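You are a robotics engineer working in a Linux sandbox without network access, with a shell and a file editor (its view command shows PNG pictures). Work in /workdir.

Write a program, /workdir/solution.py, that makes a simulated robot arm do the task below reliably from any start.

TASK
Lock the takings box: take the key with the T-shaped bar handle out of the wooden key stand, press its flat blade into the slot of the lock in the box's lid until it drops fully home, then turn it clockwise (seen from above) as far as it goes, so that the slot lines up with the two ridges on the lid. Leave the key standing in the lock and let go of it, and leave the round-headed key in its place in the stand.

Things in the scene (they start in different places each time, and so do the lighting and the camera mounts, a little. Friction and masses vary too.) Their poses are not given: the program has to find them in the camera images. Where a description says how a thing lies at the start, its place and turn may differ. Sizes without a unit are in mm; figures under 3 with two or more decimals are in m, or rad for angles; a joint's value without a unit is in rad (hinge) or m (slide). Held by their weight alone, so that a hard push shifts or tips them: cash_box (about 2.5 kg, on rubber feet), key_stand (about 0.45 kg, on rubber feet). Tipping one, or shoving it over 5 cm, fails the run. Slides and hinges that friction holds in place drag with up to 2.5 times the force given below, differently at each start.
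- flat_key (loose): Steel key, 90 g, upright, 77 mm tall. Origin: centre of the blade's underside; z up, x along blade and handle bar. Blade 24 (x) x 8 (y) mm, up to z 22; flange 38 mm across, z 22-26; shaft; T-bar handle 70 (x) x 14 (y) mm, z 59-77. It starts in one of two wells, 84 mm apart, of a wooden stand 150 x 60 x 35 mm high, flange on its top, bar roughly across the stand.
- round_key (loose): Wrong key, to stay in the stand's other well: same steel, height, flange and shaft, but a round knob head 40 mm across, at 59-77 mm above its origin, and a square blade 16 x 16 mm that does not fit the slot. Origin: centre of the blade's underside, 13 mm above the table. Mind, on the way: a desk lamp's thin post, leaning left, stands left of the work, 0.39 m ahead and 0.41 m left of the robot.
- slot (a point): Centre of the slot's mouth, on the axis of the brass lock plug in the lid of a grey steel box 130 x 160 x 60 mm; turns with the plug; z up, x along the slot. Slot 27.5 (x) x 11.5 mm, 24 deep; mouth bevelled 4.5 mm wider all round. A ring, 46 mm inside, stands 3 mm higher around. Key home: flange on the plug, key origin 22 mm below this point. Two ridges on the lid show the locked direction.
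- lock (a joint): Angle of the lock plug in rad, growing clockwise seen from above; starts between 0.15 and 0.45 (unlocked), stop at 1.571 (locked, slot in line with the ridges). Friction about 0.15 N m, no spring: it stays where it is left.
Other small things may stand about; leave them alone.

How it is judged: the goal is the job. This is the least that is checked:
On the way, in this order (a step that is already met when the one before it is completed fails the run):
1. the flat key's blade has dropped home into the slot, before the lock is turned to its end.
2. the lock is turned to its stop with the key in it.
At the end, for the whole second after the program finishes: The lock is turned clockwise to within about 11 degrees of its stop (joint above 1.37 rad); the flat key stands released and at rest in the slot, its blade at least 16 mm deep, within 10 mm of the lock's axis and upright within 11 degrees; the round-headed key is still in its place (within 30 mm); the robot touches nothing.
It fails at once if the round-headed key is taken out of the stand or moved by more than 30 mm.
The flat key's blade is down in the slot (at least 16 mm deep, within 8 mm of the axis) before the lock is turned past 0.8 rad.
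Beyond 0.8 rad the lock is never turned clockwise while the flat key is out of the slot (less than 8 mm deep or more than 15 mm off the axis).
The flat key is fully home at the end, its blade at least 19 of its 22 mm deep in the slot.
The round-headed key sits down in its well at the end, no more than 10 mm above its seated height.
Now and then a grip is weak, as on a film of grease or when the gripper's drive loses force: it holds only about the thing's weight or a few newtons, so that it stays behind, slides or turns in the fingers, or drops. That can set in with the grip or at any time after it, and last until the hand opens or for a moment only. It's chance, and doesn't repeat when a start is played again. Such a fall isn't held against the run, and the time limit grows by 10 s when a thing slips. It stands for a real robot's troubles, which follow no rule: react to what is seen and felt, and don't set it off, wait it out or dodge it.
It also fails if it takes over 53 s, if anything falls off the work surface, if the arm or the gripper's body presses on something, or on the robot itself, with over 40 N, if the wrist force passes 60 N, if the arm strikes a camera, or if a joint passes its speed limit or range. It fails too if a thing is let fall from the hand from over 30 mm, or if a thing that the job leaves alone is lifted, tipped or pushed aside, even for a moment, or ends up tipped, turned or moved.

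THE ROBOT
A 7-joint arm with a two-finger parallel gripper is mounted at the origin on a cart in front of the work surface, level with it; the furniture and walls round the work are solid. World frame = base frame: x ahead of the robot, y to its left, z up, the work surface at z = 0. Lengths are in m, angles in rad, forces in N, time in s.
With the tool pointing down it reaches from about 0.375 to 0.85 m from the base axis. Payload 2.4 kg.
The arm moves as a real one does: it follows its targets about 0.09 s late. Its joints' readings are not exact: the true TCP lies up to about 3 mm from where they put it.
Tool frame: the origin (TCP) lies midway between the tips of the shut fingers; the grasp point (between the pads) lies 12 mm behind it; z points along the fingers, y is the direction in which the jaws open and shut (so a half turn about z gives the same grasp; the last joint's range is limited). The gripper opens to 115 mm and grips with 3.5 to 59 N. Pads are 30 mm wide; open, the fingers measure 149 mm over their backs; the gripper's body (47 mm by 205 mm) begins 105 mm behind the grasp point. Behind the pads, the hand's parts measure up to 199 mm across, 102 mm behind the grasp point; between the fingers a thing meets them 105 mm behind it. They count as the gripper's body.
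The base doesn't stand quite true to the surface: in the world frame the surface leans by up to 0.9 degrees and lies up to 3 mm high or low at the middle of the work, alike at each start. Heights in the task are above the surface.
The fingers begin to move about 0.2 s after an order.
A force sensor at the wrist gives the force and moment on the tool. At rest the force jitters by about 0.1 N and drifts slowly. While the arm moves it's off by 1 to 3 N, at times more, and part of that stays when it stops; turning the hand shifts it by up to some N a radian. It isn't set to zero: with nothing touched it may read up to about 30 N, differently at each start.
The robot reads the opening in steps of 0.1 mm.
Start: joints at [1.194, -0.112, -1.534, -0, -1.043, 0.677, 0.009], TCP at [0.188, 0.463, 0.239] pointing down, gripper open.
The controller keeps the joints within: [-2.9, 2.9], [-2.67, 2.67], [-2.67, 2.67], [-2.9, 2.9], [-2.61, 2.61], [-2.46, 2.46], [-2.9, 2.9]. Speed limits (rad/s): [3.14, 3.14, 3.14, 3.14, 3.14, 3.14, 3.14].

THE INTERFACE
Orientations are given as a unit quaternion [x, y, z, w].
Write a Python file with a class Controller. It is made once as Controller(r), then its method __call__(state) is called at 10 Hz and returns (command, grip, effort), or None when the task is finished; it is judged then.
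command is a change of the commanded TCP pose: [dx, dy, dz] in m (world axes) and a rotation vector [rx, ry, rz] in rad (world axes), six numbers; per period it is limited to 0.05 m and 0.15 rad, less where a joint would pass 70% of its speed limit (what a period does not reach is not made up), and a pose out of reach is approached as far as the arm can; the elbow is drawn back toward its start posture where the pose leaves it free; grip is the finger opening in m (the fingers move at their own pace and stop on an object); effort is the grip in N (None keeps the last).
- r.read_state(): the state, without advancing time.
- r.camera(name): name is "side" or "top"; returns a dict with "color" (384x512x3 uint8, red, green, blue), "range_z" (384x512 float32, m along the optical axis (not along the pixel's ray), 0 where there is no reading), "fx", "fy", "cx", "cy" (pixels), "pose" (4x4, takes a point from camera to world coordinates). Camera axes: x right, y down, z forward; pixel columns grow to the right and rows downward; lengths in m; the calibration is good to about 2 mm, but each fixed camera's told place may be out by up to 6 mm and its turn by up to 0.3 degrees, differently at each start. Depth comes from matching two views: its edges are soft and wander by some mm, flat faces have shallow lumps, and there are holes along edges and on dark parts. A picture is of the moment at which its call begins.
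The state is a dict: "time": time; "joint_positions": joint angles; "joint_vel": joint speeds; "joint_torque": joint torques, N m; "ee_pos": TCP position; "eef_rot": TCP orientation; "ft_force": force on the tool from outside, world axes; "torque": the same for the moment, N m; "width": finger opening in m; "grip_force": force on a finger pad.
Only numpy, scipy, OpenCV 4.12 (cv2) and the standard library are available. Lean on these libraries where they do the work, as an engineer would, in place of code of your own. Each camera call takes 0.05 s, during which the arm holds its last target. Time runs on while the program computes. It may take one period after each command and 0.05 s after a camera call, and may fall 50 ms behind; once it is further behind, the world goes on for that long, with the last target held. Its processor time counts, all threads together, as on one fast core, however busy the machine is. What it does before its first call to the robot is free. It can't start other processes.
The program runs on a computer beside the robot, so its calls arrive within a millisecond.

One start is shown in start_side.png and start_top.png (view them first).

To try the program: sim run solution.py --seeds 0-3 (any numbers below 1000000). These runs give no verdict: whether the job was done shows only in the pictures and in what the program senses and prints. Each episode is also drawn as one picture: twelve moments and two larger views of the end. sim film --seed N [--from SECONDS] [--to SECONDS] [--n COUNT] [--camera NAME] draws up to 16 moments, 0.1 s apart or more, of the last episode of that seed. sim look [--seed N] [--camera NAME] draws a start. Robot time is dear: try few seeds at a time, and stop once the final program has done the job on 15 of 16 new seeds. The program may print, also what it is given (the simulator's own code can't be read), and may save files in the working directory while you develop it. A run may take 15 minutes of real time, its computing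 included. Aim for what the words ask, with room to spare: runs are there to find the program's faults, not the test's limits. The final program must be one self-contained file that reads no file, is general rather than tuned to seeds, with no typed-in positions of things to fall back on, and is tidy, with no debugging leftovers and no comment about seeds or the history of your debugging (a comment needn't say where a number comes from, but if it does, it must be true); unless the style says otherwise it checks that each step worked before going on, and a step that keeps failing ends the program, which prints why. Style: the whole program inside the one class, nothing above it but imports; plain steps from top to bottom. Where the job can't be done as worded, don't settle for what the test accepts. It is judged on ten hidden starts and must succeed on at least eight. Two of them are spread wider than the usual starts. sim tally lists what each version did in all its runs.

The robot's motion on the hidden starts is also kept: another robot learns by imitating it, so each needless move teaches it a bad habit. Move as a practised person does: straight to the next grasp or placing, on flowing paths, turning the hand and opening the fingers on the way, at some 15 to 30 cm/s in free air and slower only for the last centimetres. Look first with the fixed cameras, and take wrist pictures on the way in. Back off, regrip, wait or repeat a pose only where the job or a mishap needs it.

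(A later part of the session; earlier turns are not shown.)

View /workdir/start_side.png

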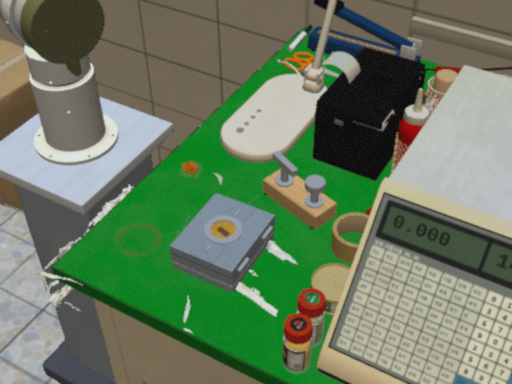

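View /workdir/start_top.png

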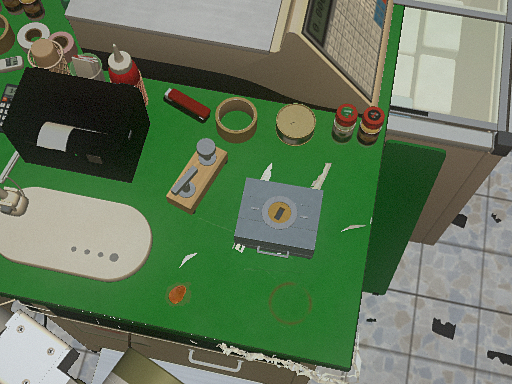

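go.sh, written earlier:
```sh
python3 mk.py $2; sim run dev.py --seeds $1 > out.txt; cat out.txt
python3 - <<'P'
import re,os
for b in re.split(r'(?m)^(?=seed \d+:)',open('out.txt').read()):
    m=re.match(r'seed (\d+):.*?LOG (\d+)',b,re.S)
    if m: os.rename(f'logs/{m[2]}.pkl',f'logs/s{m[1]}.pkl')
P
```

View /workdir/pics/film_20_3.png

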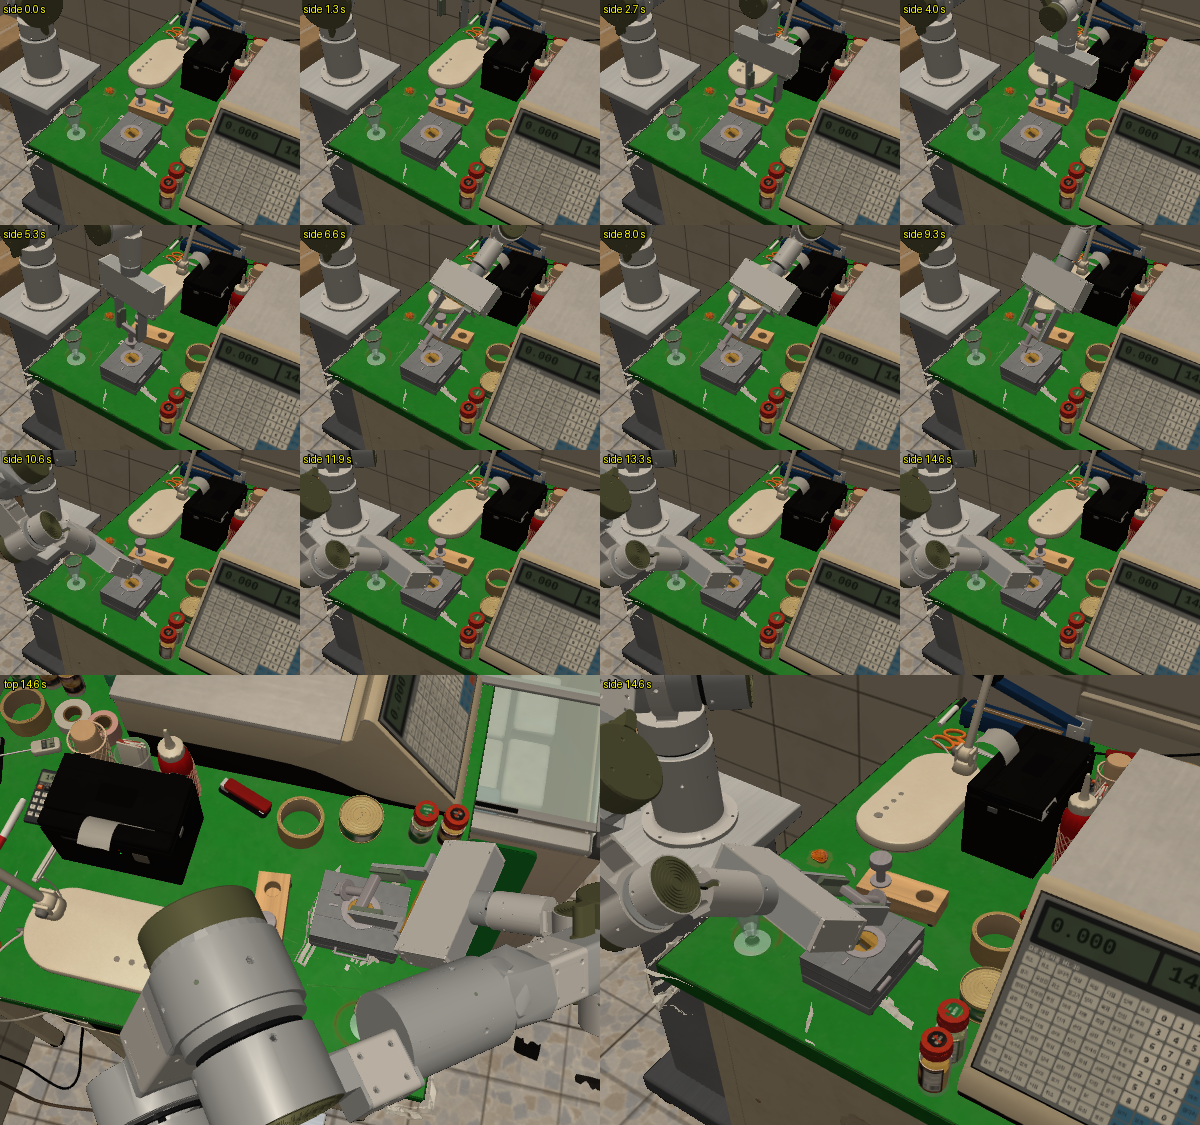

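```bash
cd /workdir; cat > solution.py <<'E'
import itertools

import cv2
import numpy as np
from scipy.spatial.transform import Rotation


class Controller:
    """Takes the T-handled key from its stand, presses it into the lock and turns it.

    The job is a generator that yields one command per period. A step that does not work
    raises RuntimeError with the reason; job() then lets go, looks afresh and carries on
    from what it sees. A pose is a pair (rotation matrix, position).
    """

    DT = 0.1
    UP = np.array([0.0, 0.0, 1.0])
    START = np.array([0.188, 0.463, 0.239])
    GATE = np.array([0.33, 0.25, 0.225])  # clear of the lamp, and out of the cameras' way
    SPEED, ACCELERATION, TURN_RATE = 0.28, 0.7, 1.3
    EFFORT = 45.0

    STAND_TOP, LID_TOP, RING = 0.035, 0.060, 0.003
    BLADE, BAR_MIDDLE, KEY_TOP = 0.022, 0.068, 0.077
    BAR_WIDTH, BAR_LENGTH = 0.014, 0.070
    PLAY = 0.17  # how far the hand turns before the blade drives the plug
    LYING = 1.8  # tilt of a key that rests on its bar and its flange
    LEAN = 0.9  # tilt of the hand that stands such a key up
    SEEN = 0.45  # least score of a fit that is believed

    def __init__(self, r):
        self.r = r
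        self.rng = np.random.default_rng(0)
        bar = np.vstack([self.block((-0.035, 0.035), (-0.005, 0.005), (0.061, 0.075)),
                         self.block((-0.033, 0.033), (-0.007, 0.007), (0.061, 0.075)),
                         self.block((-0.033, 0.033), (-0.005, 0.005), (0.059, 0.077))])
        bar_top = self.block((-0.034, 0.034), (-0.006, 0.006), (0.077,))
        shaft, flange = self.disc(0.007, 0.026, 0.059), self.disc(0.019, 0.022, 0.026)
        self.seated_key = [bar_top, bar, shaft, self.disc(0.019, 0.026), flange]
        self.whole_key = self.seated_key + [self.block((-0.012, 0.012), (-0.004, 0.004), (0, 0.022))]
        self.shift = {"top": np.zeros(3), "side": np.zeros(3)}  # added to the cameras' told places

        self.state = r.read_state()
        self.target = self.START.copy()
        self.target_rot = self.pointing_down(self.heading(self.hand()[0]))
        self.speed = 0.0
        self.opening = self.state["width"]
        self.key = None  # where the key was last seen or put
        self.held = None  # its pose in the hand while it is carried
        self.stop_felt = False
        self.steps = self.job()

    def __call__(self, state):
        self.state = state
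        command = next(self.steps, None)
        return None if command is None else (command, self.opening, self.EFFORT)

    # ---------------------------------------------------------------- the job

    def job(self):
        troubles = []
        for _ in range(12):
            try:
                if self.key is None:
                    self.survey()
                else:
                    yield from self.find_key_again()
                if self.is_locked():
                    print("Locked.")
                    return
                yield from self.reach()
                yield from self.grip()
                if self.in_lock(self.key):
                    yield from self.press_home()
                    yield from self.turn()
                elif -self.held[0][2, 2] > np.cos(self.LEAN + 0.15):
                    yield from self.insert()
                    if self.grip_width == self.BAR_WIDTH and self.target_rot[2, 2] < -0.95:
                        yield from self.turn()
                else:
                    yield from self.lay_on_lid()
            except RuntimeError as trouble:
                troubles.append(str(trouble))
                print(f"At {self.state['time']:.1f} s: {trouble}.")
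            if self.key is not None:
                yield from self.let_go()
            if troubles and troubles.count(troubles[-1]) == 4:
                print(f"Giving up: {troubles[-1]}, time after time.")
                return
        print("Giving up: the key will not stay home and turned.")

    def survey(self):
        self.first_views = self.look()
        self.find_lock(self.first_views)
        self.key = self.first_key = self.find_key_in_stand(self.first_views)
        if self.key is None:
            raise RuntimeError("the flat key is not to be seen in the stand")

    def reach(self):
        """Brings the open fingers round the key, checking the cameras against them on the way in."""
        rot, grasp, self.grip_width = self.choose_grasp()
        rot = self.handier(rot, grasp, room=max(self.left_to_turn(self.key[0]), 0) * self.in_lock(self.key))
        offset = grasp - self.key[1]
        back = -rot[:, 2] if self.grip_width == self.BAR_WIDTH else self.UP
        above = grasp + 0.05 * back
        over = np.r_[above[:2], max(above[2], 0.14)]
        if np.linalg.norm(self.target[:2] - over[:2]) > 0.1:
            over[2] = max(over[2], 0.2)
        way = [self.GATE] if self.target[1] > self.GATE[1] + 0.01 else []
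        self.opening = self.grip_width + (0.036 if self.grip_width == self.BAR_WIDTH else 0.018)
        path = self.plan(way + [over, above], rot, end_speed=0.12, rounding=0.15)
        self.register_to_fingers((yield from self.follow_and_look(path)))
        grasp = self.key[1] + offset
        path = self.plan([grasp + 0.03 * back, grasp], speed=0.12 if self.key[0][2, 2] > 0.85 else 0.05)
        yield from self.follow(path[:-2], limit=15)
        self.opening = 0.0
        yield from self.follow(path[-2:], limit=15)

    def grip(self):
        for _ in range(14):
            yield self.step()
            if self.state["grip_force"] > 0.8 * self.EFFORT:
                break
        else:
            raise RuntimeError("the grip is weak")
        if abs(self.state["width"] - self.grip_width) > 0.004:
            raise RuntimeError("the fingers have not closed squarely on the key")
        # Closing has centred and squared the key between the pads.
        rot, pos = self.hand()
        key_rot, key_pos = rot.T @ self.key[0], rot.T @ (self.key[1] - pos)
        face = key_rot[:, np.argmax(np.abs(key_rot[1, :2]))]
        square = Rotation.align_vectors([0, np.sign(face[1]), 0], face)[0].as_matrix()
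        self.held = (square @ key_rot, key_pos * (1, 0, 1))

    def insert(self):
        """Carries the key to the slot and presses it home, looking at how it hangs on the way in."""
        key_rots = [self.upright(self.slot_heading + turn) for turn in (0, np.pi)]
        options = [key_rot @ self.held[0].T for key_rot in key_rots]
        if self.grip_width == self.BAR_WIDTH:
            rot = self.handier(options[0], self.lock, room=1.7, other=options[1])
        else:
            rot = max(options, key=lambda option: option[1, 2])  # the wrist leans to the free right side
        key_rot = rot @ self.held[0]
        hover = (key_rot, self.lock + 0.028 * self.UP)
        path = self.plan_carry(*self.hand_for(hover), end_speed=0.1)
        yield from self.lift(path[:5])
        views = yield from self.follow_and_look(path[5:])
        for attempt in range(4):
            self.measure_held_key(views)
            rot, mouth = self.hand_for((key_rot, self.lock))
            yield from self.follow(self.plan([mouth + 0.012 * self.UP, mouth + 0.003 * self.UP], rot,
                                             speed=0.1, end_speed=0.03))
            self.key = (key_rot, self.lock - self.BLADE * self.UP)
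            if (yield from self.press_home()):
                return
            self.measure_held_key(self.look(), moved=True)
            if self.in_lock(self.held_key()):
                return
            print(f"At {self.state['time']:.1f} s: the blade has missed the slot.")
            yield from self.follow(self.plan([self.target + 0.015 * self.UP]) + [np.zeros(6)])
            views = self.look()
        raise RuntimeError("the blade does not enter the slot")

    def lift(self, path):
        """The first of a carry. A key whose grip fades this early is put straight back."""
        start = self.target.copy()
        for command in path:
            if self.state["grip_force"] < 0.4 * self.EFFORT:
                self.held, self.speed = None, 0.2
                yield from self.follow(self.plan([start]))
                raise RuntimeError("the grip is weak")
            yield from self.follow([command])

    def press_home(self):
        """Presses down, sliding off the bevel if need be. Tells whether the flange was felt to land."""
        zero, blocked = np.array(self.state["ft_force"]), 0
        for _ in range(45):
            self.check_held()
            force = self.state["ft_force"] - zero
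            to_go = self.held_key()[1][2] - (self.lock[2] - self.BLADE)
            if force[2] > 3.0:
                if to_go < 0.004:
                    self.held = self.held
                    return to_go > -0.004
                blocked += 1
            elif not blocked and force[2] < 1.5:
                zero += 0.4 * force
            if blocked > 14 or to_go < -0.005:
                break
            pace = 0.004 if 0.009 < to_go < 0.019 else 0.0025 if to_go > 0.009 else 0.0015
            sideways = self.give_way(force, 0.7, 0.0003) * (force[2] > 3.0)
            yield self.step(np.r_[sideways, -pace * np.clip(1 - force[2] / 12, -0.4, 1), 0, 0, 0])
        return False

    def turn(self):
        """Turns the key about the lock's axis until the stop is felt."""
        held, self.held = self.held, None
        width, seat = self.state["width"], self.hand()[1][2]
        zero = np.array(self.state["ft_force"])
        moments = [self.state["torque"][2]] * 6
        left = self.left_to_turn(self.target_rot @ held[0]) + self.PLAY
        rate = 0.0
        while moments[-1] < max(moments[0] + 0.45, np.median(moments[-6:-2]) + 0.2) or left > 0.3:
            if self.state["width"] > width + 0.004:
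                raise RuntimeError("the key turns in the fingers")
            if left < -0.3 or moments[-1] > moments[0] + 1.1:
                raise RuntimeError("the lock's stop is not where it should be")
            rate = min(rate + 0.05, 0.12, max(0.025, 0.45 * left))
            left -= rate
            arm = -self.target_rot @ held[1]
            move = self.upright(-rate) @ arm - arm
            move += np.r_[self.give_way(self.state["ft_force"] - zero, 4.0, 0.0001), seat - self.target[2]]
            self.key = (self.hand()[0] @ held[0], self.lock - self.BLADE * self.UP)
            yield self.step(np.r_[move, 0, 0, -rate])
            moments.append(self.state["torque"][2])
        self.stop_felt = True
        self.opening = self.grip_width + 0.036
        yield self.step(np.r_[0, 0, 0, 0, 0, 0.05])

    def lay_on_lid(self):
        """Lays a fallen key flat on the lock, its head to where the hand has room to lean."""
        axis = self.held[0][:, 2]
        heading = self.laying_heading()
        tip = np.clip(self.LYING - np.arccos(-axis[2]), -0.8, 0.8)
        rot = Rotation.from_rotvec(tip * self.upright(heading)[:, 1]).as_matrix()
        rot = rot @ self.pointing_down(heading + np.pi * (axis[0] < 0))
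        key_rot = rot @ self.held[0]
        key_pos = self.lock - 0.049 * key_rot[:, 2]
        key_pos[2] = self.lock[2] + self.RING - (np.vstack(self.whole_key) @ key_rot[2]).min()
        path = self.plan_carry(*self.hand_for((key_rot, key_pos + 0.008 * self.UP)), end_speed=0.03)
        yield from self.lift(path[:5])
        yield from self.follow(path[5:])
        yield from self.set_down()

    def set_down(self):
        """Lowers the held key until it rests on something."""
        zero = self.state["ft_force"][2]
        while self.state["ft_force"][2] - zero < 3.5 and self.held_key()[1][2] > -0.005:
            yield self.step(np.r_[0, 0, -0.002, 0, 0, 0])
            zero = min(zero, self.state["ft_force"][2])
        self.key, self.held = self.held_key(), None

    def let_go(self):
        if self.held is not None and not self.in_lock(self.held_key()):
            yield from self.set_down()
        self.held, self.speed = None, 0.0
        self.opening = self.grip_width + (0.036 if self.grip_width == self.BAR_WIDTH else 0.018)
        for _ in range(8):
            yield self.step()
            if self.state["width"] > self.grip_width + 0.004 and self.state["grip_force"] < 1:
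                break
        rise = np.clip(0.145 - self.target[2], 0, 0.06) if self.target[2] > 0.075 else 0.06
        for command in self.plan([self.target + rise * self.UP]) + [np.zeros(6)]:
            yield self.step(command)

    # ---------------------------------------------------------------- where things stand

    def in_lock(self, key):
        offset = key[1] - self.lock
        return np.linalg.norm(offset[:2]) < 0.007 and offset[2] < -0.014 and key[0][2, 2] > 0.97

    def left_to_turn(self, key_rot):
        """The clockwise angle from the key's bar to the ridges."""
        return (self.heading(key_rot) - self.ridge_heading + np.pi / 4) % np.pi - np.pi / 4

    def is_locked(self):
        return (self.stop_felt and self.in_lock(self.key) and self.left_to_turn(self.key[0]) < 0.05
                and self.key[1][2] < self.lock[2] - self.BLADE + 0.004)

    def laying_heading(self):
        return np.arctan2(self.lock[1], self.lock[0]) + 1.9

    def choose_grasp(self):
        """The hand's rotation and position for taking the key as it is, and the width it has there."""
        rot, pos = self.key
        axis = rot[:, 2]
        if axis[2] > 0.85:
            return self.hand_rot(rot[:, 1], -axis), pos + 0.052 * axis, self.BAR_WIDTH

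        bar = pos + self.BAR_MIDDLE * axis
        head = np.r_[axis[:2], 0] / np.linalg.norm(axis[:2])
        if (np.linalg.norm(bar - self.lock) < 0.045 and abs(np.arccos(axis[2]) - self.LYING) < 0.2
                and head @ self.upright(self.laying_heading())[:, 0] > 0.85 and abs(rot[2, 0]) < 0.15):
            # Laid ready on the lid: the pads' lower corners take the ends of the bar.
            cos, sin = np.cos(self.LEAN), np.sin(self.LEAN)
            hand_rot = self.hand_rot(np.cross(self.UP, head), -sin * head - cos * self.UP)
            return hand_rot, bar - 0.007 * self.UP - 0.0145 * (cos * head - sin * self.UP), self.BAR_LENGTH

        # Fallen: a hold is (height on the key, key axis to close along, width, depth of the fingertips).
        holds = [(self.BAR_MIDDLE, 0, self.BAR_LENGTH, 0.003), (self.BAR_MIDDLE, 1, self.BAR_WIDTH, 0.006)]
        if axis[2] < 0.2:
            holds = [(0.001, 0, 0.024, 0.008)] + holds + [(0.024, 0, 0.038, 0.007)]
        scene = self.cloud(self.first_views[0]).reshape(-1, 3)
        was_key = (np.linalg.norm(scene[:, :2] - self.first_key[1][:2], axis=1) < 0.045) & (scene[:, 2] > 0.042)
        scene = scene[~was_key & (np.linalg.norm(scene - bar, axis=1) < 0.25)]
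        options = []
        for height, column, width, depth in holds:
            closing = rot[:, column]
            if abs(closing[2]) < 0.72:
                hand_rot = self.hand_rot(closing, closing[2] * closing - self.UP)
                grasp = pos + height * axis + depth * hand_rot[:, 2]
                x, y, z = ((scene - grasp) @ hand_rot).T
                fingers = np.max([abs(x) - 0.015, abs(abs(y) - width / 2 - 0.012) - 0.012, z], axis=0)
                body = np.max([abs(x) - 0.024, abs(y) - 0.103, z + 0.114], axis=0)
                room = np.sort(np.minimum(fingers, body))[3]
                options.append((min(room, 0.006) - 0.0005 * len(options), hand_rot, grasp, width))
        room, *grasp = max(options, key=lambda option: option[0])
        if room < -0.006:
            raise RuntimeError("there is no room for the fingers round the fallen key")
        return grasp

    # ---------------------------------------------------------------- moving

    def step(self, command=np.zeros(6)):
        self.target = self.target + command[:3]
        self.target_rot = Rotation.from_rotvec(command[3:]).as_matrix() @ self.target_rot
        return command

    def follow(self, path, limit=25):
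        zero = np.array(self.state["ft_force"])
        for command in path:
            self.check_held()
            if np.linalg.norm(self.state["ft_force"] - zero) > limit:
                yield self.step(np.r_[self.hand()[1] - self.target, 0, 0, 0])
                raise RuntimeError("the hand has run into something")
            yield self.step(command)

    def follow_and_look(self, path):
        """Follows a path and takes one picture in each of its last two periods."""
        yield from self.follow(path[:-1])
        top = self.picture("top")
        yield from self.follow(path[-1:])
        return [top, self.picture("side")]

    def check_held(self):
        if self.held is not None and self.state["width"] < self.grip_width - 0.006:
            self.held = None
            raise RuntimeError("the key has slipped from the fingers")

    def plan_carry(self, rot, pos, end_speed):
        """Up, over the round key's head and down again."""
        lowest = (np.vstack(self.whole_key) @ self.held_key()[0][2]).min() + self.held_key()[1][2]
        high = max(self.target[2] + max(0.105 - lowest, 0.03), pos[2] + 0.015)
        return self.plan([np.r_[self.target[:2], high], np.r_[pos[:2], high], pos], rot,
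                         end_speed=end_speed, rounding=0.045, turn_after=0.035)

    def plan(self, points, rot=None, speed=SPEED, end_speed=0.0, rounding=0.04, turn_after=0.0):
        """The commands that pass the points with rounded corners and turn the hand to rot on the way."""
        points = [self.target] + list(points)
        curve = [points[0]]
        t = np.linspace(0, 1, 15)[:, None]
        for i, (a, b, c) in enumerate(zip(points, points[1:], points[2:])):
            enter = b + (a - b) * min(1.0 if i == 0 else 0.5, rounding / (np.linalg.norm(a - b) + 1e-9))
            leave = b + (c - b) * min(1.0 if i == len(points) - 3 else 0.5, rounding / (np.linalg.norm(c - b) + 1e-9))
            curve.extend((1 - t) ** 2 * enter + 2 * t * (1 - t) * b + t ** 2 * leave)
        curve = np.array(curve + [points[-1]])
        along = np.r_[0, np.cumsum(np.linalg.norm(np.diff(curve, axis=0), axis=1) + 1e-9)]
        length = along[-1]
        spin = np.zeros(3) if rot is None else self.spin_to(rot, points[-1])[1]
        turning = 0.92 * (length - turn_after)
        turn_speed = self.TURN_RATE * turning / (1.3 * np.linalg.norm(spin) + 1e-9)
        gain = self.ACCELERATION * self.DT
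        marks = [0.0]
        while marks[-1] < length:
            braking = np.sqrt(end_speed ** 2 + 2 * self.ACCELERATION * (length - marks[-1]) + gain ** 2 / 4) - gain / 2
            self.speed = min(speed, turn_speed, self.speed + gain, max(braking, end_speed, 0.01))
            marks.append(marks[-1] + self.speed * self.DT)
        self.speed = end_speed
        marks = np.array(marks) * length / marks[-1]
        places = np.column_stack([np.interp(marks, along, column) for column in curve.T])
        share = np.clip((marks - turn_after) / turning, 0, 1)
        share = 0.4 * share + 0.6 * share ** 2 * (3 - 2 * share)
        return list(np.hstack([np.diff(places, axis=0), np.outer(np.diff(share), spin)]))

    def spin_to(self, rot, pos, room=0.0):
        """The way round to rot that keeps the last joint in range with room to turn on, and its cost."""
        swing = np.arctan2(pos[1], pos[0]) - np.arctan2(self.target[1], self.target[0])
        short = Rotation.from_matrix(rot @ self.target_rot.T).as_rotvec()
        options = []
        for spin in (short, short * (1 - 2 * np.pi / (np.linalg.norm(short) + 1e-9))):
            joint = self.state["joint_positions"][6] + swing - spin[2]
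            options.append((np.linalg.norm(spin) + 30 * max(0, joint + room - 2.7, -2.7 - joint), spin))
        return min(options, key=lambda option: option[0]) if abs(short[2]) > 1.5 else options[0]

    def handier(self, rot, pos, room=0.0, other=None):
        """The easier to reach of a hand rotation and another, by default its half turn."""
        other = rot @ np.diag([-1.0, -1.0, 1.0]) if other is None else other
        return min((rot, other), key=lambda option: self.spin_to(option, pos, room)[0])

    @staticmethod
    def give_way(force, ignored, compliance):
        """A sideways step that eases the force felt."""
        size = np.linalg.norm(force[:2]) + 1e-9
        return force[:2] / size * np.clip(compliance * (size - ignored), 0, 0.001)

    def hand(self):
        return Rotation.from_quat(self.state["eef_rot"]).as_matrix(), np.array(self.state["ee_pos"])

    def held_key(self):
        rot, pos = self.hand()
        return rot @ self.held[0], pos + rot @ self.held[1]

    def hand_for(self, key):
        """The hand pose that brings the held key to a pose."""
        rot = key[0] @ self.held[0].T
        return rot, key[1] - rot @ self.held[1]

    @staticmethod
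    def hand_rot(closing, pointing):
        pointing = pointing / np.linalg.norm(pointing)
        return np.column_stack([np.cross(closing, pointing), closing, pointing])

    @staticmethod
    def upright(heading):
        return Rotation.from_rotvec([0, 0, heading]).as_matrix()

    def pointing_down(self, heading):
        return self.upright(heading) @ np.diag([1.0, -1.0, -1.0])

    @staticmethod
    def heading(rot):
        return np.arctan2(rot[1, 0], rot[0, 0])

    # ---------------------------------------------------------------- finding things

    def find_lock(self, views):
        """Finds the brass plug, the slot and the lid, and makes the cameras agree on the plug."""
        top = views[0]
        cloud = self.cloud(top)
        hue, saturation, value = cv2.split(cv2.cvtColor(top["color"], cv2.COLOR_RGB2HSV))
        level = np.abs(cloud[..., 2] - self.LID_TOP) < 0.018
        grey = cloud[level & (saturation < 90)]
        candidates = [(0.0, None)]
        for blob in self.blobs(level & (hue > 10) & (hue < 36) & (saturation > 110) & (value > 60), 60):
            centre = np.r_[cloud[blob][:, :2].mean(axis=0), self.LID_TOP]
            distance = np.linalg.norm(grey[:, :2] - centre[:2], axis=1)
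            area = np.sum((distance > 0.027) & (distance < 0.06)) * (np.median(top["range_z"][blob]) / top["fx"]) ** 2
            candidates.append((area / (np.pi * (0.06 ** 2 - 0.027 ** 2)), centre))
        lid_share, rough = max(candidates, key=lambda candidate: candidate[0])
        if lid_share < 0.5:
            raise RuntimeError("the lock is not to be seen")

        centres = []
        for view in views:
            cloud = self.cloud(view)
            lid = np.linalg.norm(cloud[..., :2] - rough[:2], axis=2) < 0.055
            self.shift[view["name"]][2] += self.LID_TOP + 0.0005 - np.median(cloud[lid][:, 2])
            plug, score = self.fit([view], [self.disc(0.023, self.RING)], (np.eye(3), rough),
                                   self.freedom(0.009, 0.009), tries=900)
            if score < self.SEEN:
                raise RuntimeError(f"the plug is not clear in the {view['name']} camera")
            centres.append(plug[1])
        self.lock = np.mean(centres, axis=0)
        for view, centre in zip(views, centres):
            self.shift[view["name"]] += self.lock - centre

        throat = [self.block((-0.01375, 0.01375), (-0.00575, 0.00575), (-0.0042,))]
        slot, _ = self.best(self.fit([top], throat, (self.upright(start), self.lock), self.freedom(turn=0.5), tries=90)
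                            for start in (-1.05, 0.0, 1.05))
        self.slot_heading = self.heading(slot[0])
        # The ridges run along the lid's long side, 1.12 to 1.42 rad clockwise of the slot.
        lid, _ = self.fit(views, [self.block((-0.08, 0.08), (-0.065, 0.065), (0,))],
                          (self.upright(self.slot_heading - 1.27), self.lock), self.freedom(turn=0.15), tries=90)
        self.ridge_heading = self.heading(lid[0])

    def find_key_in_stand(self, views):
        """The key under the bar-shaped patch at handle height, or None."""
        cloud = self.cloud(views[0])
        seat = self.STAND_TOP - self.BLADE
        level = np.abs(cloud[..., 2] - seat - self.KEY_TOP) < 0.018
        found = [(None, self.SEEN)]
        for blob in self.blobs(level & (np.linalg.norm(cloud - self.lock, axis=2) < 0.45), 50):
            points = cloud[blob][:, :2]
            variance, axes = np.linalg.eigh(np.cov(points.T))
            width, length = np.sqrt(12 * variance)
            if width < 0.028 and 0.05 < length < 0.09:
                guess = (self.upright(np.arctan2(axes[1, 1], axes[0, 1])), np.r_[points.mean(axis=0), seat])
                found.append(self.fit(views, self.seated_key, guess, self.freedom(0.004, 0.004, turn=0.08)))
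        return self.best(found)[0]

    def find_key_again(self):
        """Looks where the key was left; failing that, moves the arm aside and searches."""
        views = self.look()
        if self.in_lock(self.key):
            parts, freedom = self.seated_key, self.freedom(0.001, 0.001, 0.003, turn=0.2)
        elif self.key[0][2, 2] > 0.999:
            parts, freedom = self.seated_key, self.freedom(0.003, 0.003, turn=0.2)
        else:
            parts, freedom = self.whole_key, self.freedom(0.003, 0.003, 0.002, 0.06, 0.08)
        key, score = self.fit(views, parts, self.key, freedom, pivot=0.045, hand_from=0.0, tries=500, rounds=5)
        if score < self.SEEN or not self.is_solid(views, key):
            rot = self.handier(self.pointing_down(np.pi), self.GATE)
            yield from self.follow(self.plan([np.r_[self.target[:2], self.GATE[2]], self.GATE], rot, rounding=0.06))
            yield self.step()
            views = self.look()
            key = self.find_key_in_stand(views) or self.find_fallen_key(views)
        self.key = key

    def is_solid(self, views, key):
        """False if a camera sees through the place where the key's bar should be."""
        points = self.block(np.linspace(-0.028, 0.028, 9), (0,), (self.BAR_MIDDLE,)) @ key[0].T + key[1]
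        for view in views:
            depth = cv2.remap(view["range_z"], self.project(view, points)[None], None, cv2.INTER_NEAREST)[0]
            if np.sum(depth > (points - self.eye(view)) @ view["pose"][:3, 2] + 0.015) > 3:
                return False
        return True

    def find_fallen_key(self, views):
        """Fits the key, in any attitude, to what has come into view since the first pictures."""
        for view, first in zip(views, self.first_views):
            change = cv2.GaussianBlur(view["image"] - first["image"], (0, 0), 0.7)
            view["changed"] = np.linalg.norm(change, axis=2) > 0.9
            view["edges"] *= cv2.dilate(view["changed"].astype(np.uint8), np.ones((5, 5)))[..., None]
        top, cloud = views[0], self.cloud(views[0])
        risen = top["changed"] & (self.first_views[0]["range_z"] - top["range_z"] > 0.004)
        risen &= (np.abs(cloud[..., 2] - 0.07) < 0.075) & (np.linalg.norm(cloud - self.lock, axis=2) < 0.45)
        patches = [cloud[blob & risen] for blob in self.blobs(cv2.dilate(risen.astype(np.uint8), np.ones((7, 7))), 250)]
        patches = [patch for patch in patches if np.ptp(patch[:, :2], axis=0).max() < 0.14]
        if not patches:
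            raise RuntimeError("the key is not to be seen")
        middle = max(patches, key=len).mean(axis=0) - 0.003 * self.UP
        freedom = self.freedom(0.004, 0.004, 0.004, 0.15, 0.15)
        found = []
        for angles in itertools.product((0.3, 1.1, self.LYING, 2.5), np.arange(12) * np.pi / 6):
            rot = Rotation.from_euler("xz", angles).as_matrix()
            found.append(self.fit(views, self.whole_key, (rot, middle - 0.045 * rot[:, 2]), freedom,
                                  pivot=0.045, tries=150, rounds=2))
        for kept, size in ((8, 1.0), (3, 0.6), (1, 0.4)):
            found = [self.fit(views, self.whole_key, key, size * freedom, pivot=0.045, tries=400)
                     for key, _ in sorted(found, key=lambda result: -result[1])[:kept]]
        if found[0][1] < 0.8 * self.SEEN:
            raise RuntimeError("the key is not to be seen")
        return found[0][0]

    def register_to_fingers(self, views):
        """Shifts the cameras so that the fingers show where the arm says they are."""
        half = views[0]["width"] / 2
        tips = [np.vstack([self.block((-0.0145, 0.0145), (side * half,), (0, -0.06)),
                           self.block((-0.013, 0.013), (side * (half + 0.015),), (0,)),
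                           self.block((-0.0135, 0.0135), (side * (half + 0.0175),), (-0.06,))]) for side in (1, -1)]
        doubt = 0.005 if self.key is self.first_key else 0.0015
        seen, score = self.fit(views, tips, views[0]["hand"], self.freedom(doubt, doubt, 0.3 * doubt),
                               hand_from=0.058, in_hand=True, tries=600)
        if score > 0.8 * self.SEEN:
            self.shift_scene(views[0]["hand"][1] - seen[1])

    def shift_scene(self, offset):
        self.shift = {name: shift + offset for name, shift in self.shift.items()}
        self.lock = self.lock + offset
        self.key = (self.key[0], self.key[1] + offset)

    def measure_held_key(self, views, moved=False):
        """Corrects the cameras by a key that sits as it was gripped, or else finds how it has slid."""
        rot, pos = views[0]["hand"]
        expected = (rot @ self.held[0], pos + rot @ self.held[1])
        options = dict(pivot=self.BAR_MIDDLE, hand_from=0.0, in_hand=True)
        key, score = self.fit(views, self.whole_key, expected, self.freedom(0.002, 0.002, 0.002), **options)
        error = key[1] - expected[1]
        if moved or score < 0.5 or np.linalg.norm(error) > 0.0045 or self.grip_width != self.BAR_WIDTH:
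            freedom = np.array([np.r_[0.003 * rot[:, 0], 0, 0, 0], np.r_[0.0015 * rot[:, 1], 0, 0, 0],
                                np.r_[0.005 * rot[:, 2], 0, 0, 0], np.r_[0, 0, 0, 0.12 * rot[:, 1]]])
            slides = (0.0, 0.01, 0.02, -0.01, -0.02) if self.grip_width == self.BAR_WIDTH else (0.0,)
            slid, slid_score = self.best(self.fit(views, self.whole_key, (expected[0], expected[1] + slide * rot[:, 2]),
                                                  freedom, tries=400, **options) for slide in slides)
            if slid_score > score + 0.015:
                self.held = (rot.T @ slid[0], rot.T @ (slid[1] - pos))
                return
        if score > 0.8 * self.SEEN:
            self.shift_scene(-error * (1, 1, 0))
            self.held = (self.held[0], self.held[1] + 0.5 * error[2] * rot[2])

    # ---------------------------------------------------------------- pictures

    def look(self):
        return [self.picture("top"), self.picture("side")]

    def picture(self, name):
        """A camera's view, with the hand's pose at that moment and the structure tensor of its colours."""
        self.state = self.r.read_state()
        view = dict(self.r.camera(name), name=name, hand=self.hand(), width=self.state["width"])
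        view["image"] = cv2.GaussianBlur(np.sqrt(view["color"], dtype=np.float32), (0, 0), 0.7)
        dx, dy = (cv2.Sobel(view["image"], -1, *order, scale=1 / 8) for order in ((1, 0), (0, 1)))
        view["edges"] = cv2.merge([cv2.transform(product, np.ones((1, 3))) for product in (dx * dx, dx * dy, dy * dy)])
        return view

    def eye(self, view):
        return view["pose"][:3, 3] + self.shift[view["name"]]

    def cloud(self, view):
        """The world point of each pixel."""
        depth = view["range_z"]
        row, column = np.indices(depth.shape)
        rays = np.dstack([(column - view["cx"]) / view["fx"], (row - view["cy"]) / view["fy"], np.ones(depth.shape)])
        return (rays * depth[..., None]) @ view["pose"][:3, :3].T + self.eye(view)

    def project(self, view, points):
        local = (points - self.eye(view)) @ view["pose"][:3, :3]
        pixels = local[..., :2] / local[..., 2:] * (view["fx"], view["fy"]) + (view["cx"], view["cy"])
        return pixels.astype(np.float32)

    @staticmethod
    def blobs(mask, least):
        count, labels, stats, _ = cv2.connectedComponentsWithStats(mask.astype(np.uint8))
        return [labels == i for i in range(1, count) if stats[i, cv2.CC_STAT_AREA] >= least]

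    @staticmethod
    def block(xs, ys, zs):
        return np.array(list(itertools.product(xs, ys, zs)), float)

    @staticmethod
    def disc(radius, *heights):
        angles = np.linspace(0, 2 * np.pi, 24, endpoint=False)
        return np.array([(radius * np.cos(a), radius * np.sin(a), z) for a in angles for z in heights])

    @staticmethod
    def freedom(x=0.0, y=0.0, z=0.0, tilt=0.0, turn=0.0):
        """The motions (shift, rotation vector) that a fit may make, each of the size to be expected."""
        motions = np.diag([x, y, z, tilt, tilt, turn])
        return motions[motions.any(axis=1)]

    @staticmethod
    def best(fits):
        return max(fits, key=lambda result: result[1])

    def covers(self, view, hand_from):
        """The hand's body, and its fingers from hand_from behind their tips, as they stood in a picture."""
        half = view["width"] / 2
        parts = [self.block((-0.0235, 0.0235), (-0.1025, 0.1025), (-0.114, -0.19))]
        parts += [self.block((-0.0145, 0.0145), (side * half, side * (half + 0.017)), (-hand_from, -0.114))
                  for side in (1, -1)]
        return [part @ view["hand"][0].T + view["hand"][1] for part in parts]

    def outline(self, view, parts, pose, covers):
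        """Points on the visible outlines of convex parts, with the outlines' normals in the picture."""
        hulls = [cv2.convexHull(self.project(view, cover)) for cover in covers]
        placed = [part @ pose[0].T + pose[1] for part in parts]
        points, normals = [], []
        for part in sorted(placed, key=lambda corners: np.linalg.norm(corners.mean(axis=0) - self.eye(view))):
            pixels = self.project(view, part)
            ring = cv2.convexHull(pixels, returnPoints=False)[:, 0]
            ring = np.r_[ring, ring[0]]
            sides = np.diff(pixels[ring], axis=0)
            along = np.r_[0, np.cumsum(np.linalg.norm(sides, axis=1))]
            marks = np.arange(0.5, along[-1], 1.5)
            on_edge = np.column_stack([np.interp(marks, along, column) for column in part[ring].T])
            tangents = sides[np.searchsorted(along, marks) - 1]
            visible = [all(cv2.pointPolygonTest(hull, pixel, True) < -1 for hull in hulls)
                       for pixel in self.project(view, on_edge).tolist()]
            points.append(on_edge[visible])
            normals.append((tangents[:, ::-1] * (1, -1) / np.linalg.norm(tangents, axis=1)[:, None])[visible])
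            hulls.append(pixels[ring])
        return np.vstack(points), np.vstack(normals)

    def fit(self, views, parts, guess, freedom, pivot=0.0, hand_from=None, in_hand=False, tries=250, rounds=4):
        """Moves a model until its outline lies on the pictures' edges. Returns the pose and a score up to 1.

        The model turns about the point of its axis at height pivot. With hand_from the hand hides
        parts of it, and with in_hand it moves with the hand from the first picture to the next.
        """
        mean, spread = np.zeros(len(freedom)), np.eye(len(freedom))
        for _ in range(rounds):
            samples = np.vstack([mean, self.rng.multivariate_normal(mean, spread, tries)])
            motions = samples @ freedom
            rots = Rotation.from_rotvec(motions[:, 3:]).as_matrix() @ guess[0]
            positions = guess[1] + motions[:, :3] + pivot * (guess[0][:, 2] - rots[:, :, 2])
            support, count = np.zeros(len(samples)), 1
            for view in views:
                before, now = views[0]["hand"], view["hand"] if in_hand else views[0]["hand"]
                carried = now[0] @ before[0].T
                turned, places = carried @ rots, (positions - before[1]) @ carried.T + now[1]
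                covers = [] if hand_from is None else self.covers(view, hand_from)
                points, normals = self.outline(view, parts, (turned[0], places[0]), covers)
                if len(points):
                    moved = (points - places[0]) @ turned[0] @ turned.transpose(0, 2, 1) + places[:, None]
                    xx, xy, yy = cv2.split(cv2.remap(view["edges"], self.project(view, moved), None, cv2.INTER_LINEAR))
                    a, b = normals.T
                    across = np.sqrt(np.maximum((xx - yy) * (a * a - b * b) + 4 * xy * a * b, 0))
                    support += (across / (across + 0.7)).sum(axis=1)
                    count += len(points)
            scores = support / count - 0.004 * (samples ** 2).sum(axis=1)
            best = np.argsort(-scores)[:tries // 15]
            mean = samples[best[0]]
            spread = (samples[best] - mean).T @ (samples[best] - mean) / len(best) + 1e-3 * np.eye(len(freedom))
        return (rots[best[0]], positions[best[0]]), scores[best[0]]
E
sed -i '/self.held = self.held$/d' solution.py
cat > mk.py <<'E'
import sys
extra=open(sys.argv[1]).read() if len(sys.argv)>1 else ''
open('dev.py','w').write(open('solution.py').read()+'''
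import pickle
np.set_printoptions(precision=1,suppress=True)
Base=Controller
class Logged(Base):
    def __init__(s,r):
        s.log=[];s.pics=[];s.fits=[]
        super().__init__(r)
    def where(s):
        g=s.steps;n=[]
        while g is not None: n.append(g.gi_code.co_name);g=g.gi_yieldfrom
        return '/'.join(n[1:])
    def picture(s,name):
        v=super().picture(name);w={a:b for a,b in v.items() if a not in('edges','image')}
        if name=='top': s.pics.append((s.state['time'],[w],{a:b.copy() for a,b in s.shift.items()}))
        else: s.pics[-1][1].append(w)
        return v
    def fit(s,views,parts,guess,*a,**k):
        import sys
        o=super().fit(views,parts,guess,*a,**k);s.fits.append((len(s.pics)-1,parts,guess,o,{a:b.copy() for a,b in s.shift.items()}))
        n=sys._getframe(1).f_code.co_name
        if n in('register_to_fingers','measure_held_key','find_key_again'): print('  %.1f'%s.state['time'],n,(o[0][1]-guess[1])*1e3,np.degrees(Rotation.from_matrix(o[0][0]@guess[0].T).as_rotvec()),'%.2f'%o[1])
        return o
    def choose_grasp(s):
        o=super().choose_grasp();print('  %.1f'%s.state['time'],'grasp',o[1]*1e3,o[2],'tilt %.0f'%np.degrees(np.arccos(min(1,s.key[0][2,2]))));return o
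    def is_locked(s):
        if s.stop_felt: print('  final',(s.key[1]-s.lock)*1e3,'left %.2f'%s.left_to_turn(s.key[0]))
        return super().is_locked()
    def __call__(s,st):
        c=super().__call__(st)
        s.log.append((st,s.target.copy(),s.target_rot.copy(),s.opening,s.where(),s.held))
        if c is None or (st['time']>50 and len(s.log)%10==0):
            k='%08d'%int(abs(s.pics[0][1][0]['pose'][0,0])*1e8)
            pickle.dump((s.log,s.pics,s.fits),open('logs/%s.pkl'%k,'wb'));print('LOG',k,'t=%.1f'%st['time'])
        return c
class Controller(Logged):
    pass
'''+extra)
E
sed -i 's/cat out.txt/grep -v drawn out.txt/' go.sh
sh go.sh 0-3; python3 show.py 0
```

```text
seed 0: ran (10.57 s, 0.07 s of it while the program computed)
  peaks (forces smoothed over 0.04 s; joint_speed as a share of its limit): {'wrist_N': 7.32, 'joint_speed': 0.38}
  printed:
      0.1 grasp [570.3 107.3  65. ] 0.014 tilt 0
      2.5 register_to_fingers [ 0.9 -2.5  2.8] [0. 0. 0.] 0.58
      5.0 measure_held_key [-1.2  1.2  1.4] [0. 0. 0.] 0.58
      9.2 find_key_again [ 0.3 -0.5 -0.2] [0. 0. 4.] 0.54
      final [  0.3  -0.5 -22.2] left -0.15
    Locked.
    LOG 21812863 t=9.2
seed 1: ran (10.55 s, 0.05 s of it while the program computed)
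  peaks (forces smoothed over 0.04 s; joint_speed as a share of its limit): {'wrist_N': 7.08, 'joint_speed': 0.38}
  printed:
      0.1 grasp [515.3  84.   65. ] 0.014 tilt 0
      2.4 register_to_fingers [0.9 0.2 0.8] [0. 0. 0.] 0.62
      5.0 measure_held_key [-0.2 -0.4  0.5] [0. 0. 0.] 0.52
      9.2 find_key_again [ 0.3 -0.4 -0.7] [0.  0.  4.4] 0.52
      final [  0.3  -0.4 -22.7] left -0.13
    Locked.
    LOG 18947597 t=9.2
seed 2: ran (11.65 s, 0.05 s of it while the program computed)
  peaks (forces smoothed over 0.04 s; joint_speed as a share of its limit): {'wrist_N': 19.03, 'joint_speed': 0.38}
  printed:
      0.1 grasp [514.1  57.8  65. ] 0.014 tilt 0
      2.5 register_to_fingers [ 3.9 -1.1  2.8] [0. 0. 0.] 0.55
      4.9 measure_held_key [-0.4  1.   1.5] [0. 0. 0.] 0.61
      7.4 measure_held_key [ 0.8 -0.8 -4.5] [0. 0. 0.] 0.56
      10.3 find_key_again [-0.4 -0.5 -0.8] [ 0.  -0.   3.4] 0.58
      final [ -0.4  -0.5 -22.8] left -0.15
    Locked.
    LOG 19731929 t=10.2
seed 3: ran (10.48 s, 0.08 s of it while the program computed)
  peaks (forces smoothed over 0.04 s; joint_speed as a share of its limit): {'wrist_N': 7.04, 'joint_speed': 0.38}
  printed:
      0.1 grasp [516.4  23.   65. ] 0.014 tilt 0
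      2.6 register_to_fingers [ 2.6 -4.2  1.1] [0. 0. 0.] 0.58
      4.8 measure_held_key [-0.1 -0.5  1.7] [0. 0. 0.] 0.59
      9.1 find_key_again [ 0.1 -0.6 -0. ] [-0.   0.   2.1] 0.58
      final [  0.1  -0.6 -22. ] left -0.18
    Locked.
    LOG 23329731 t=9.1
4 run
0.00 [185.4 457.9 230.0] [ 6.5 -0.7  8.6] y-1.956 -0.003 F [0.0 0.0 0.0] Mz 0.00 w115.3 g0 reach/follow_and_look/follow
0.27 [185.2 457.4 229.3] [ 14.4 -11.8   8.6] y-1.955 -0.010 F [-1.4  0.4 -1.7] Mz -0.00 w115.3 g0 reach/follow_and_look/follow
0.37 [190.8 454.0 232.5] [ 20.4 -25.7   4.2] y-1.957 -0.019 F [-1.3  3.0  0.8] Mz -0.01 w115.3 g0 reach/follow_and_look/follow
0.47 [199.9 442.3 234.5] [ 26.8 -37.3   0.7] y-1.964 -0.030 F [-0.9  1.1 -0.2] Mz -0.01 w107.6 g0 reach/follow_and_look/follow
0.57 [212.5 424.2 234.5] [ 29.6 -42.3  -0.8] y-1.977 -0.038 F [-0.9  2.9 -2.6] Mz 0.00 w95.9 g0 reach/follow_and_look/follow
0.67 [228.1 400.7 233.3] [ 29.7 -41.9  -1.2] y-1.996 -0.042 F [-0.4  0.7  0.5] Mz 0.01 w83.4 g0 reach/follow_and_look/follow
0.77 [243.7 377.7 232.2] [ 30.6 -41.3  -1.8] y-2.018 -0.047 F [-3.1 -0.9  1.9] Mz -0.00 w71.1 g0 reach/follow_and_look/follow
0.87 [259.5 354.8 230.9] [ 32.2 -40.2  -2.2] y-2.043 -0.051 F [-1.1 -1.2 -1.5] Mz 0.01 w58.7 g0 reach/follow_and_look/follow
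0.97 [276.2 332.6 229.4] [ 33.8 -39.0  -2.5] y-2.070 -0.054 F [-2.4 -1.4 -1.9] Mz 0.01 w51.1 g0 reach/follow_and_look/follow
1.07 [293.7 311.1 227.7] [ 35.4 -37.7  -2.7] y-2.099 -0.056 F [-0.9  2.1 -0.4] Mz 0.01 w50.1 g0 reach/follow_and_look/follow
1.17 [312.0 290.3 225.9] [ 37.1 -36.2  -3.0] y-2.129 -0.057 F [ 0.4 -0.7 -1.4] Mz 0.01 w50.0 g0 reach/follow_and_look/follow
1.27 [330.2 269.4 224.6] [ 39.8 -33.7  -3.8] y-2.160 -0.058 F [-1.5 -0.3 -0.7] Mz 0.00 w50.0 g0 reach/follow_and_look/follow
1.37 [348.6 249.3 221.8] [ 43.1 -31.0  -3.3] y-2.191 -0.057 F [-0.6  2.3 -1.5] Mz -0.01 w50.0 g0 reach/follow_and_look/follow
1.47 [368.6 230.7 218.1] [ 45.5 -28.8  -1.8] y-2.223 -0.056 F [-0.4 -0.9 -1.2] Mz -0.01 w50.0 g0 reach/follow_and_look/follow
1.57 [391.8 214.6 216.1] [ 45.6 -28.0  -2.3] y-2.254 -0.053 F [-1.4 -0.2 -0.3] Mz -0.02 w50.0 g0 reach/follow_and_look/follow
1.67 [414.3 198.6 213.6] [ 46.8 -26.4  -2.6] y-2.284 -0.050 F [ 0.7 -1.6 -0.1] Mz -0.00 w50.0 g0 reach/follow_and_look/follow
1.77 [437.5 183.6 211.0] [ 47.3 -25.5  -4.3] y-2.312 -0.046 F [-0.9  2.2 -1.6] Mz -0.03 w50.0 g0 reach/follow_and_look/follow
1.87 [461.3 169.4 207.9] [ 46.7 -25.1  -8.1] y-2.338 -0.042 F [ 0.9 -0.7 -0.0] Mz -0.02 w50.0 g0 reach/follow_and_look/follow
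1.97 [485.0 155.5 203.0] [ 45.1 -24.4 -14.0] y-2.362 -0.036 F [ 1.5 -1.6 -0.5] Mz 0.00 w50.0 g0 reach/follow_and_look/follow
2.07 [508.2 142.0 195.3] [ 41.4 -22.4 -22.5] y-2.383 -0.030 F [ 0.6 -1.3 -0.5] Mz -0.01 w50.0 g0 reach/follow_and_look/follow
2.17 [530.0 129.2 183.6] [ 33.7 -17.9 -33.1] y-2.401 -0.019 F [-0.1 -0.4 -0.5] Mz -0.02 w50.0 g0 reach/follow_and_look/follow
2.27 [547.0 117.6 166.3] [ 22.2  -9.6 -36.6] y-2.415 -0.005 F [0.5 0.2 1.6] Mz -0.01 w50.0 g0 reach/follow_and_look/follow
2.37 [559.1 109.9 143.7] [ 11.2  -2.5 -28.7] y-2.422 0.002 F [-0.1 -0.9 -2.3] Mz -0.04 w50.0 g0 reach/follow_and_look/follow
2.52 [565.3 107.4 124.3] [  4.6   1.0 -21.1] y-2.422 0.001 F [-2.3 -1.1 -1.1] Mz -0.02 w50.0 g0 reach/follow
2.67 [569.1 107.7 112.7] [  0.6   1.5 -21.4] y-2.420 0.000 F [-1.4 -0.7 -0.7] Mz -0.01 w50.0 g0 reach/follow
2.77 [571.5 108.3 102.8] [ -2.1   1.3 -23.3] y-2.421 0.000 F [ 1.9  1.7 -1.0] Mz -0.00 w50.0 g0 reach/follow
2.87 [569.5 107.9  89.1] [ -0.2   2.0 -21.5] y-2.422 0.002 F [-0.2 -1.0 -0.3] Mz -0.01 w50.0 g0 reach/follow
2.97 [569.5 108.2  76.6] [ -0.1   1.7 -14.4] y-2.423 0.003 F [0.5 0.3 0.4] Mz -0.01 w50.0 g0 reach/follow
3.07 [568.9 108.7  65.5] [ 0.5  1.1 -3.3] y-2.422 0.002 F [ 0.3  0.7 -1.2] Mz -0.01 w50.0 g0 grip
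3.17 [567.9 109.0  60.3] [1.5 0.8 1.9] y-2.421 0.001 F [-0.4 -0.3 -1.9] Mz -0.01 w42.3 g0 grip
3.27 [569.6 109.7  61.4] [-0.3  0.1  0.8] y-2.421 0.001 F [ 0.6 -0.2  0.6] Mz 0.00 w30.5 g0 grip
3.37 [568.8 109.9  60.6] [ 0.6 -0.0  1.6] y-2.420 0.000 F [-0.8 -0.8 -0.9] Mz -0.02 w18.2 g0 grip
3.47 [569.6 110.1  61.0] [-0.2 -0.3  8.1] y-2.420 0.000 F [ 0.1  0.2 -1.2] Mz -0.02 w14.6 g45 insert/lift/follow
3.57 [569.0 110.0  60.6] [ 0.4 -0.2 22.5] y-2.420 0.000 F [-0.2 -0.5 -1.9] Mz -0.01 w14.6 g45 insert/lift/follow
3.67 [566.5 109.6  64.7] [ 2.9  0.3 39.3] y-2.420 -0.008 F [-1.0 -0.4 -4.4] Mz -0.02 w14.6 g45 insert/lift/follow
3.77 [567.5 109.8  82.2] [ 1.5 -2.8 49.4] y-2.423 -0.055 F [ 0.5 -0.7 -2.2] Mz -0.02 w14.6 g45 insert/lift/follow
3.87 [569.7 110.0 107.5] [ -3.1 -20.5  44.6] y-2.442 -0.105 F [ 1.8  0.4 -2.9] Mz -0.01 w14.6 g45 insert/lift/follow
3.97 [570.4 108.4 135.7] [ -7.5 -45.8  21.3] y-2.485 -0.147 F [-0.2  3.7 -1.1] Mz -0.02 w14.6 g45 insert/follow_and_look/follow
4.07 [570.4  89.8 156.0] [-11.3 -54.8   1.0] y-2.555 -0.172 F [ 0.7 -0.3  3.1] Mz -0.02 w14.6 g45 insert/follow_and_look/follow
4.17 [568.2  62.9 163.4] [-12.9 -55.5  -6.4] y-2.642 -0.185 F [ 0.7 -3.0 -0.2] Mz -0.02 w14.6 g45 insert/follow_and_look/follow
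4.27 [562.0  34.5 163.1] [-10.4 -54.8  -6.1] y-2.738 -0.189 F [ 0.3 -1.9 -0.6] Mz -0.05 w14.6 g45 insert/follow_and_look/follow
4.37 [557.6   6.4 162.2] [ -9.9 -54.3  -5.2] y-2.838 -0.184 F [-1.7  0.3 -2.8] Mz -0.03 w14.6 g45 insert/follow_and_look/follow
4.47 [554.4 -21.4 162.4] [-10.5 -54.1  -5.4] y-2.936 -0.170 F [ 0.0  1.8 -3.4] Mz -0.03 w14.6 g45 insert/follow_and_look/follow
4.57 [550.7 -49.2 162.4] [-10.5 -53.9  -5.4] y-3.028 -0.147 F [ 1.3  0.4 -2.7] Mz -0.06 w14.6 g45 insert/follow_and_look/follow
4.67 [547.1 -77.0 162.4] [-10.6 -52.8  -7.1] y-3.110 -0.114 F [ 0.4 -2.5 -2.5] Mz -0.07 w14.6 g45 insert/follow_and_look/follow
4.77 [ 542.4 -104.5  162.4] [ -8.4 -43.3 -14.7] y3.108 -0.059 F [-1.8 -3.1 -1.0] Mz -0.06 w14.6 g45 insert/follow_and_look/follow
4.87 [ 537.7 -130.2  161.0] [ -4.3 -22.6 -25.0] y3.066 -0.016 F [ 0.1 -3.1 -0.2] Mz -0.07 w14.6 g45 insert/follow_and_look/follow
5.02 [ 536.7 -148.1  152.5] [ -2.8  -5.3 -26.1] y3.052 -0.002 F [ 0.2 -1.1 -0.4] Mz -0.06 w14.6 g45 insert/follow
5.17 [ 532.5 -151.5  135.2] [  1.8  -2.4 -18.5] y3.052 -0.002 F [-2.8 -2.2 -3.5] Mz -0.07 w14.6 g45 insert/follow
5.27 [ 535.9 -152.8  126.3] [ -1.4  -1.2 -16.0] y3.052 -0.002 F [ 2.0 -2.2 -1.1] Mz -0.06 w14.6 g45 insert/follow
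5.37 [ 534.2 -153.1  115.4] [ 0.3 -0.9 -7.6] y3.051 -0.002 F [-0.2 -0.4 -2.0] Mz -0.07 w14.6 g45 insert/press_home
5.47 [ 533.3 -153.5  108.6] [ 1.1 -0.5 -3.3] y3.051 -0.001 F [-0.3 -0.8 -2.3] Mz -0.06 w14.6 g45 insert/press_home
5.57 [ 534.5 -154.1  106.9] [-0.0  0.1 -3.9] y3.050 -0.000 F [-0.1 -0.9 -1.1] Mz -0.07 w14.6 g45 insert/press_home
5.67 [ 535.3 -154.2  105.2] [-0.8  0.2 -4.5] y3.050 -0.000 F [ 0.8 -0.5 -0.9] Mz -0.07 w14.6 g45 insert/press_home
5.77 [ 534.7 -154.0  102.5] [-0.3 -0.1 -5.8] y3.050 0.000 F [ 0.6 -0.8 -1.4] Mz -0.06 w14.6 g45 insert/press_home
5.87 [ 534.9 -154.0   99.8] [-0.4  0.0 -7.1] y3.050 0.000 F [ 0.4 -1.0 -1.2] Mz -0.07 w14.6 g45 insert/press_home
5.97 [ 535.0 -154.0   95.8] [-0.5 -0.0 -6.7] y3.050 0.000 F [ 1.3 -0.7 -0.5] Mz -0.05 w14.6 g45 insert/press_home
6.07 [ 534.4 -153.8   91.4] [ 0.1 -0.3 -3.9] y3.050 0.000 F [ 0.1  0.2 -1.3] Mz -0.07 w14.6 g45 insert/press_home
6.17 [ 534.3 -153.7   87.9] [ 0.2 -0.3 -1.9] y3.050 0.000 F [-0.1 -0.6 -1.6] Mz -0.05 w14.6 g45 insert/press_home
6.27 [ 534.3 -153.7   86.5] [ 0.1 -0.3 -2.0] y3.050 0.000 F [-0.3 -0.8 -1.6] Mz -0.07 w14.6 g45 insert/press_home
6.37 [ 534.9 -153.9   86.1] [-0.4 -0.1  0.0] y3.050 -0.050 F [-0.7 -0.4  3.4] Mz -0.07 w14.6 g45 turn
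6.47 [ 535.4 -154.1   86.1] [-0.9 -0.0  0.0] y3.036 -0.136 F [-1.3 -0.5  6.2] Mz -0.04 w14.6 g45 turn
6.57 [ 535.7 -154.1   86.1] [-1.2  0.0  0.0] y2.976 -0.196 F [-1.0 -1.5  5.2] Mz -0.05 w14.6 g45 turn
6.67 [ 535.6 -154.1   86.1] [-1.2 -0.0  0.0] y2.877 -0.217 F [ 1.3 -0.6  5.5] Mz -0.05 w14.6 g45 turn
6.77 [ 535.6 -154.0   86.1] [-1.1 -0.1  0.0] y2.764 -0.224 F [-0.5 -0.9  5.3] Mz 0.23 w14.6 g45 turn
6.87 [ 535.6 -154.1   86.1] [-1.1 -0.1  0.0] y2.644 -0.224 F [-0.1 -0.8  7.2] Mz 0.22 w14.6 g45 turn
6.97 [ 535.5 -154.3   86.1] [-1.1  0.0  0.0] y2.524 -0.224 F [-0.5 -1.4  6.0] Mz 0.21 w14.6 g45 turn
7.07 [ 535.5 -154.4   86.1] [-1.1  0.1  0.0] y2.404 -0.224 F [-1.2 -1.9  6.5] Mz 0.21 w14.6 g45 turn
7.17 [ 535.4 -154.4   86.1] [-1.1  0.2  0.0] y2.284 -0.224 F [-0.6 -0.4  7.8] Mz 0.19 w14.6 g45 turn
7.27 [ 535.4 -154.6   86.1] [-1.1  0.3  0.0] y2.164 -0.224 F [-1.6 -1.0  5.6] Mz 0.19 w14.6 g45 turn
7.37 [ 535.3 -154.6   86.1] [-1.0  0.4  0.0] y2.044 -0.224 F [-0.6 -1.8  6.4] Mz 0.19 w14.6 g45 turn
7.47 [ 535.2 -154.7   86.1] [-1.0  0.4  0.0] y1.924 -0.181 F [-2.1 -1.1  6.2] Mz 0.18 w14.6 g45 turn
7.57 [ 535.1 -154.8   86.1] [-0.9  0.5  0.0] y1.817 -0.117 F [-1.3 -1.7  5.6] Mz 0.14 w14.6 g45 turn
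7.67 [ 535.1 -154.8   86.1] [-0.9  0.5  0.0] y1.746 -0.070 F [-2.4 -2.1  5.7] Mz 0.15 w14.6 g45 turn
7.77 [ 535.0 -154.9   86.1] [-0.8  0.6  0.0] y1.704 -0.053 F [-2.1 -1.9  6.6] Mz 0.15 w14.6 g45 turn
7.87 [ 535.0 -154.9   86.1] [-0.8  0.6  0.0] y1.676 -0.051 F [-1.7 -2.2  7.0] Mz 0.17 w14.6 g45 turn
7.97 [ 535.0 -154.9   86.1] [-0.8  0.6  0.0] y1.650 -0.050 F [-2.1 -2.3  6.7] Mz 0.15 w14.6 g45 turn
8.07 [ 535.0 -154.9   86.1] [-0.8  0.6  0.0] y1.625 -0.050 F [-2.3 -1.8  6.7] Mz 0.16 w14.6 g45 turn
8.17 [ 535.0 -154.8   86.1] [-0.8  0.5  0.0] y1.601 -0.051 F [-2.6 -2.1  7.0] Mz 0.23 w14.6 g45 turn
8.27 [ 535.0 -154.8   86.1] [-0.8  0.5  0.0] y1.579 0.022 F [-2.0 -2.0  6.9] Mz 0.47 w14.8 g45 turn
8.37 [ 535.0 -154.8   86.1] [-0.8  0.5  0.0] y1.575 0.025 F [-2.5 -2.8  6.9] Mz 0.40 w14.8 g45 let_go
8.47 [ 535.0 -154.8   86.1] [-0.8  0.5  0.0] y1.597 0.003 F [-2.5 -2.1  7.0] Mz 0.17 w14.6 g45 let_go
8.57 [ 534.7 -154.1   84.8] [-0.5 -0.2  8.2] y1.599 0.001 F [ 0.1 -1.2 -1.6] Mz -0.16 w22.3 g0 let_go
8.67 [ 535.4 -154.6   85.4] [-1.2  0.3 21.5] y1.599 0.001 F [ 0.6 -2.1 -0.6] Mz -0.13 w34.2 g0 let_go
8.77 [ 531.0 -153.0   87.9] [ 3.1 -1.3 38.6] y1.600 0.000 F [ 0.9 -0.5 -3.3] Mz -0.14 w46.1 g0 let_go
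8.87 [ 531.6 -153.3  104.7] [ 2.5 -1.0 34.5] y1.600 0.000 F [-1.2 -1.0 -3.1] Mz -0.17 w49.5 g0 let_go
8.97 [ 536.0 -154.7  128.1] [-1.8  0.4 16.9] y1.600 0.000 F [-1.0 -3.3  2.8] Mz -0.16 w49.9 g0 let_go
9.07 [ 537.1 -154.9  141.9] [-2.9  0.6  3.1] y1.600 0.000 F [-0.8 -1.6  1.1] Mz -0.15 w50.0 g0 let_go
9.17 [ 535.3 -154.4  145.2] [-1.1  0.1 -0.2] y1.600 0.000 F [-0.2 -1.1 -0.0] Mz -0.15 w50.0 g0
```

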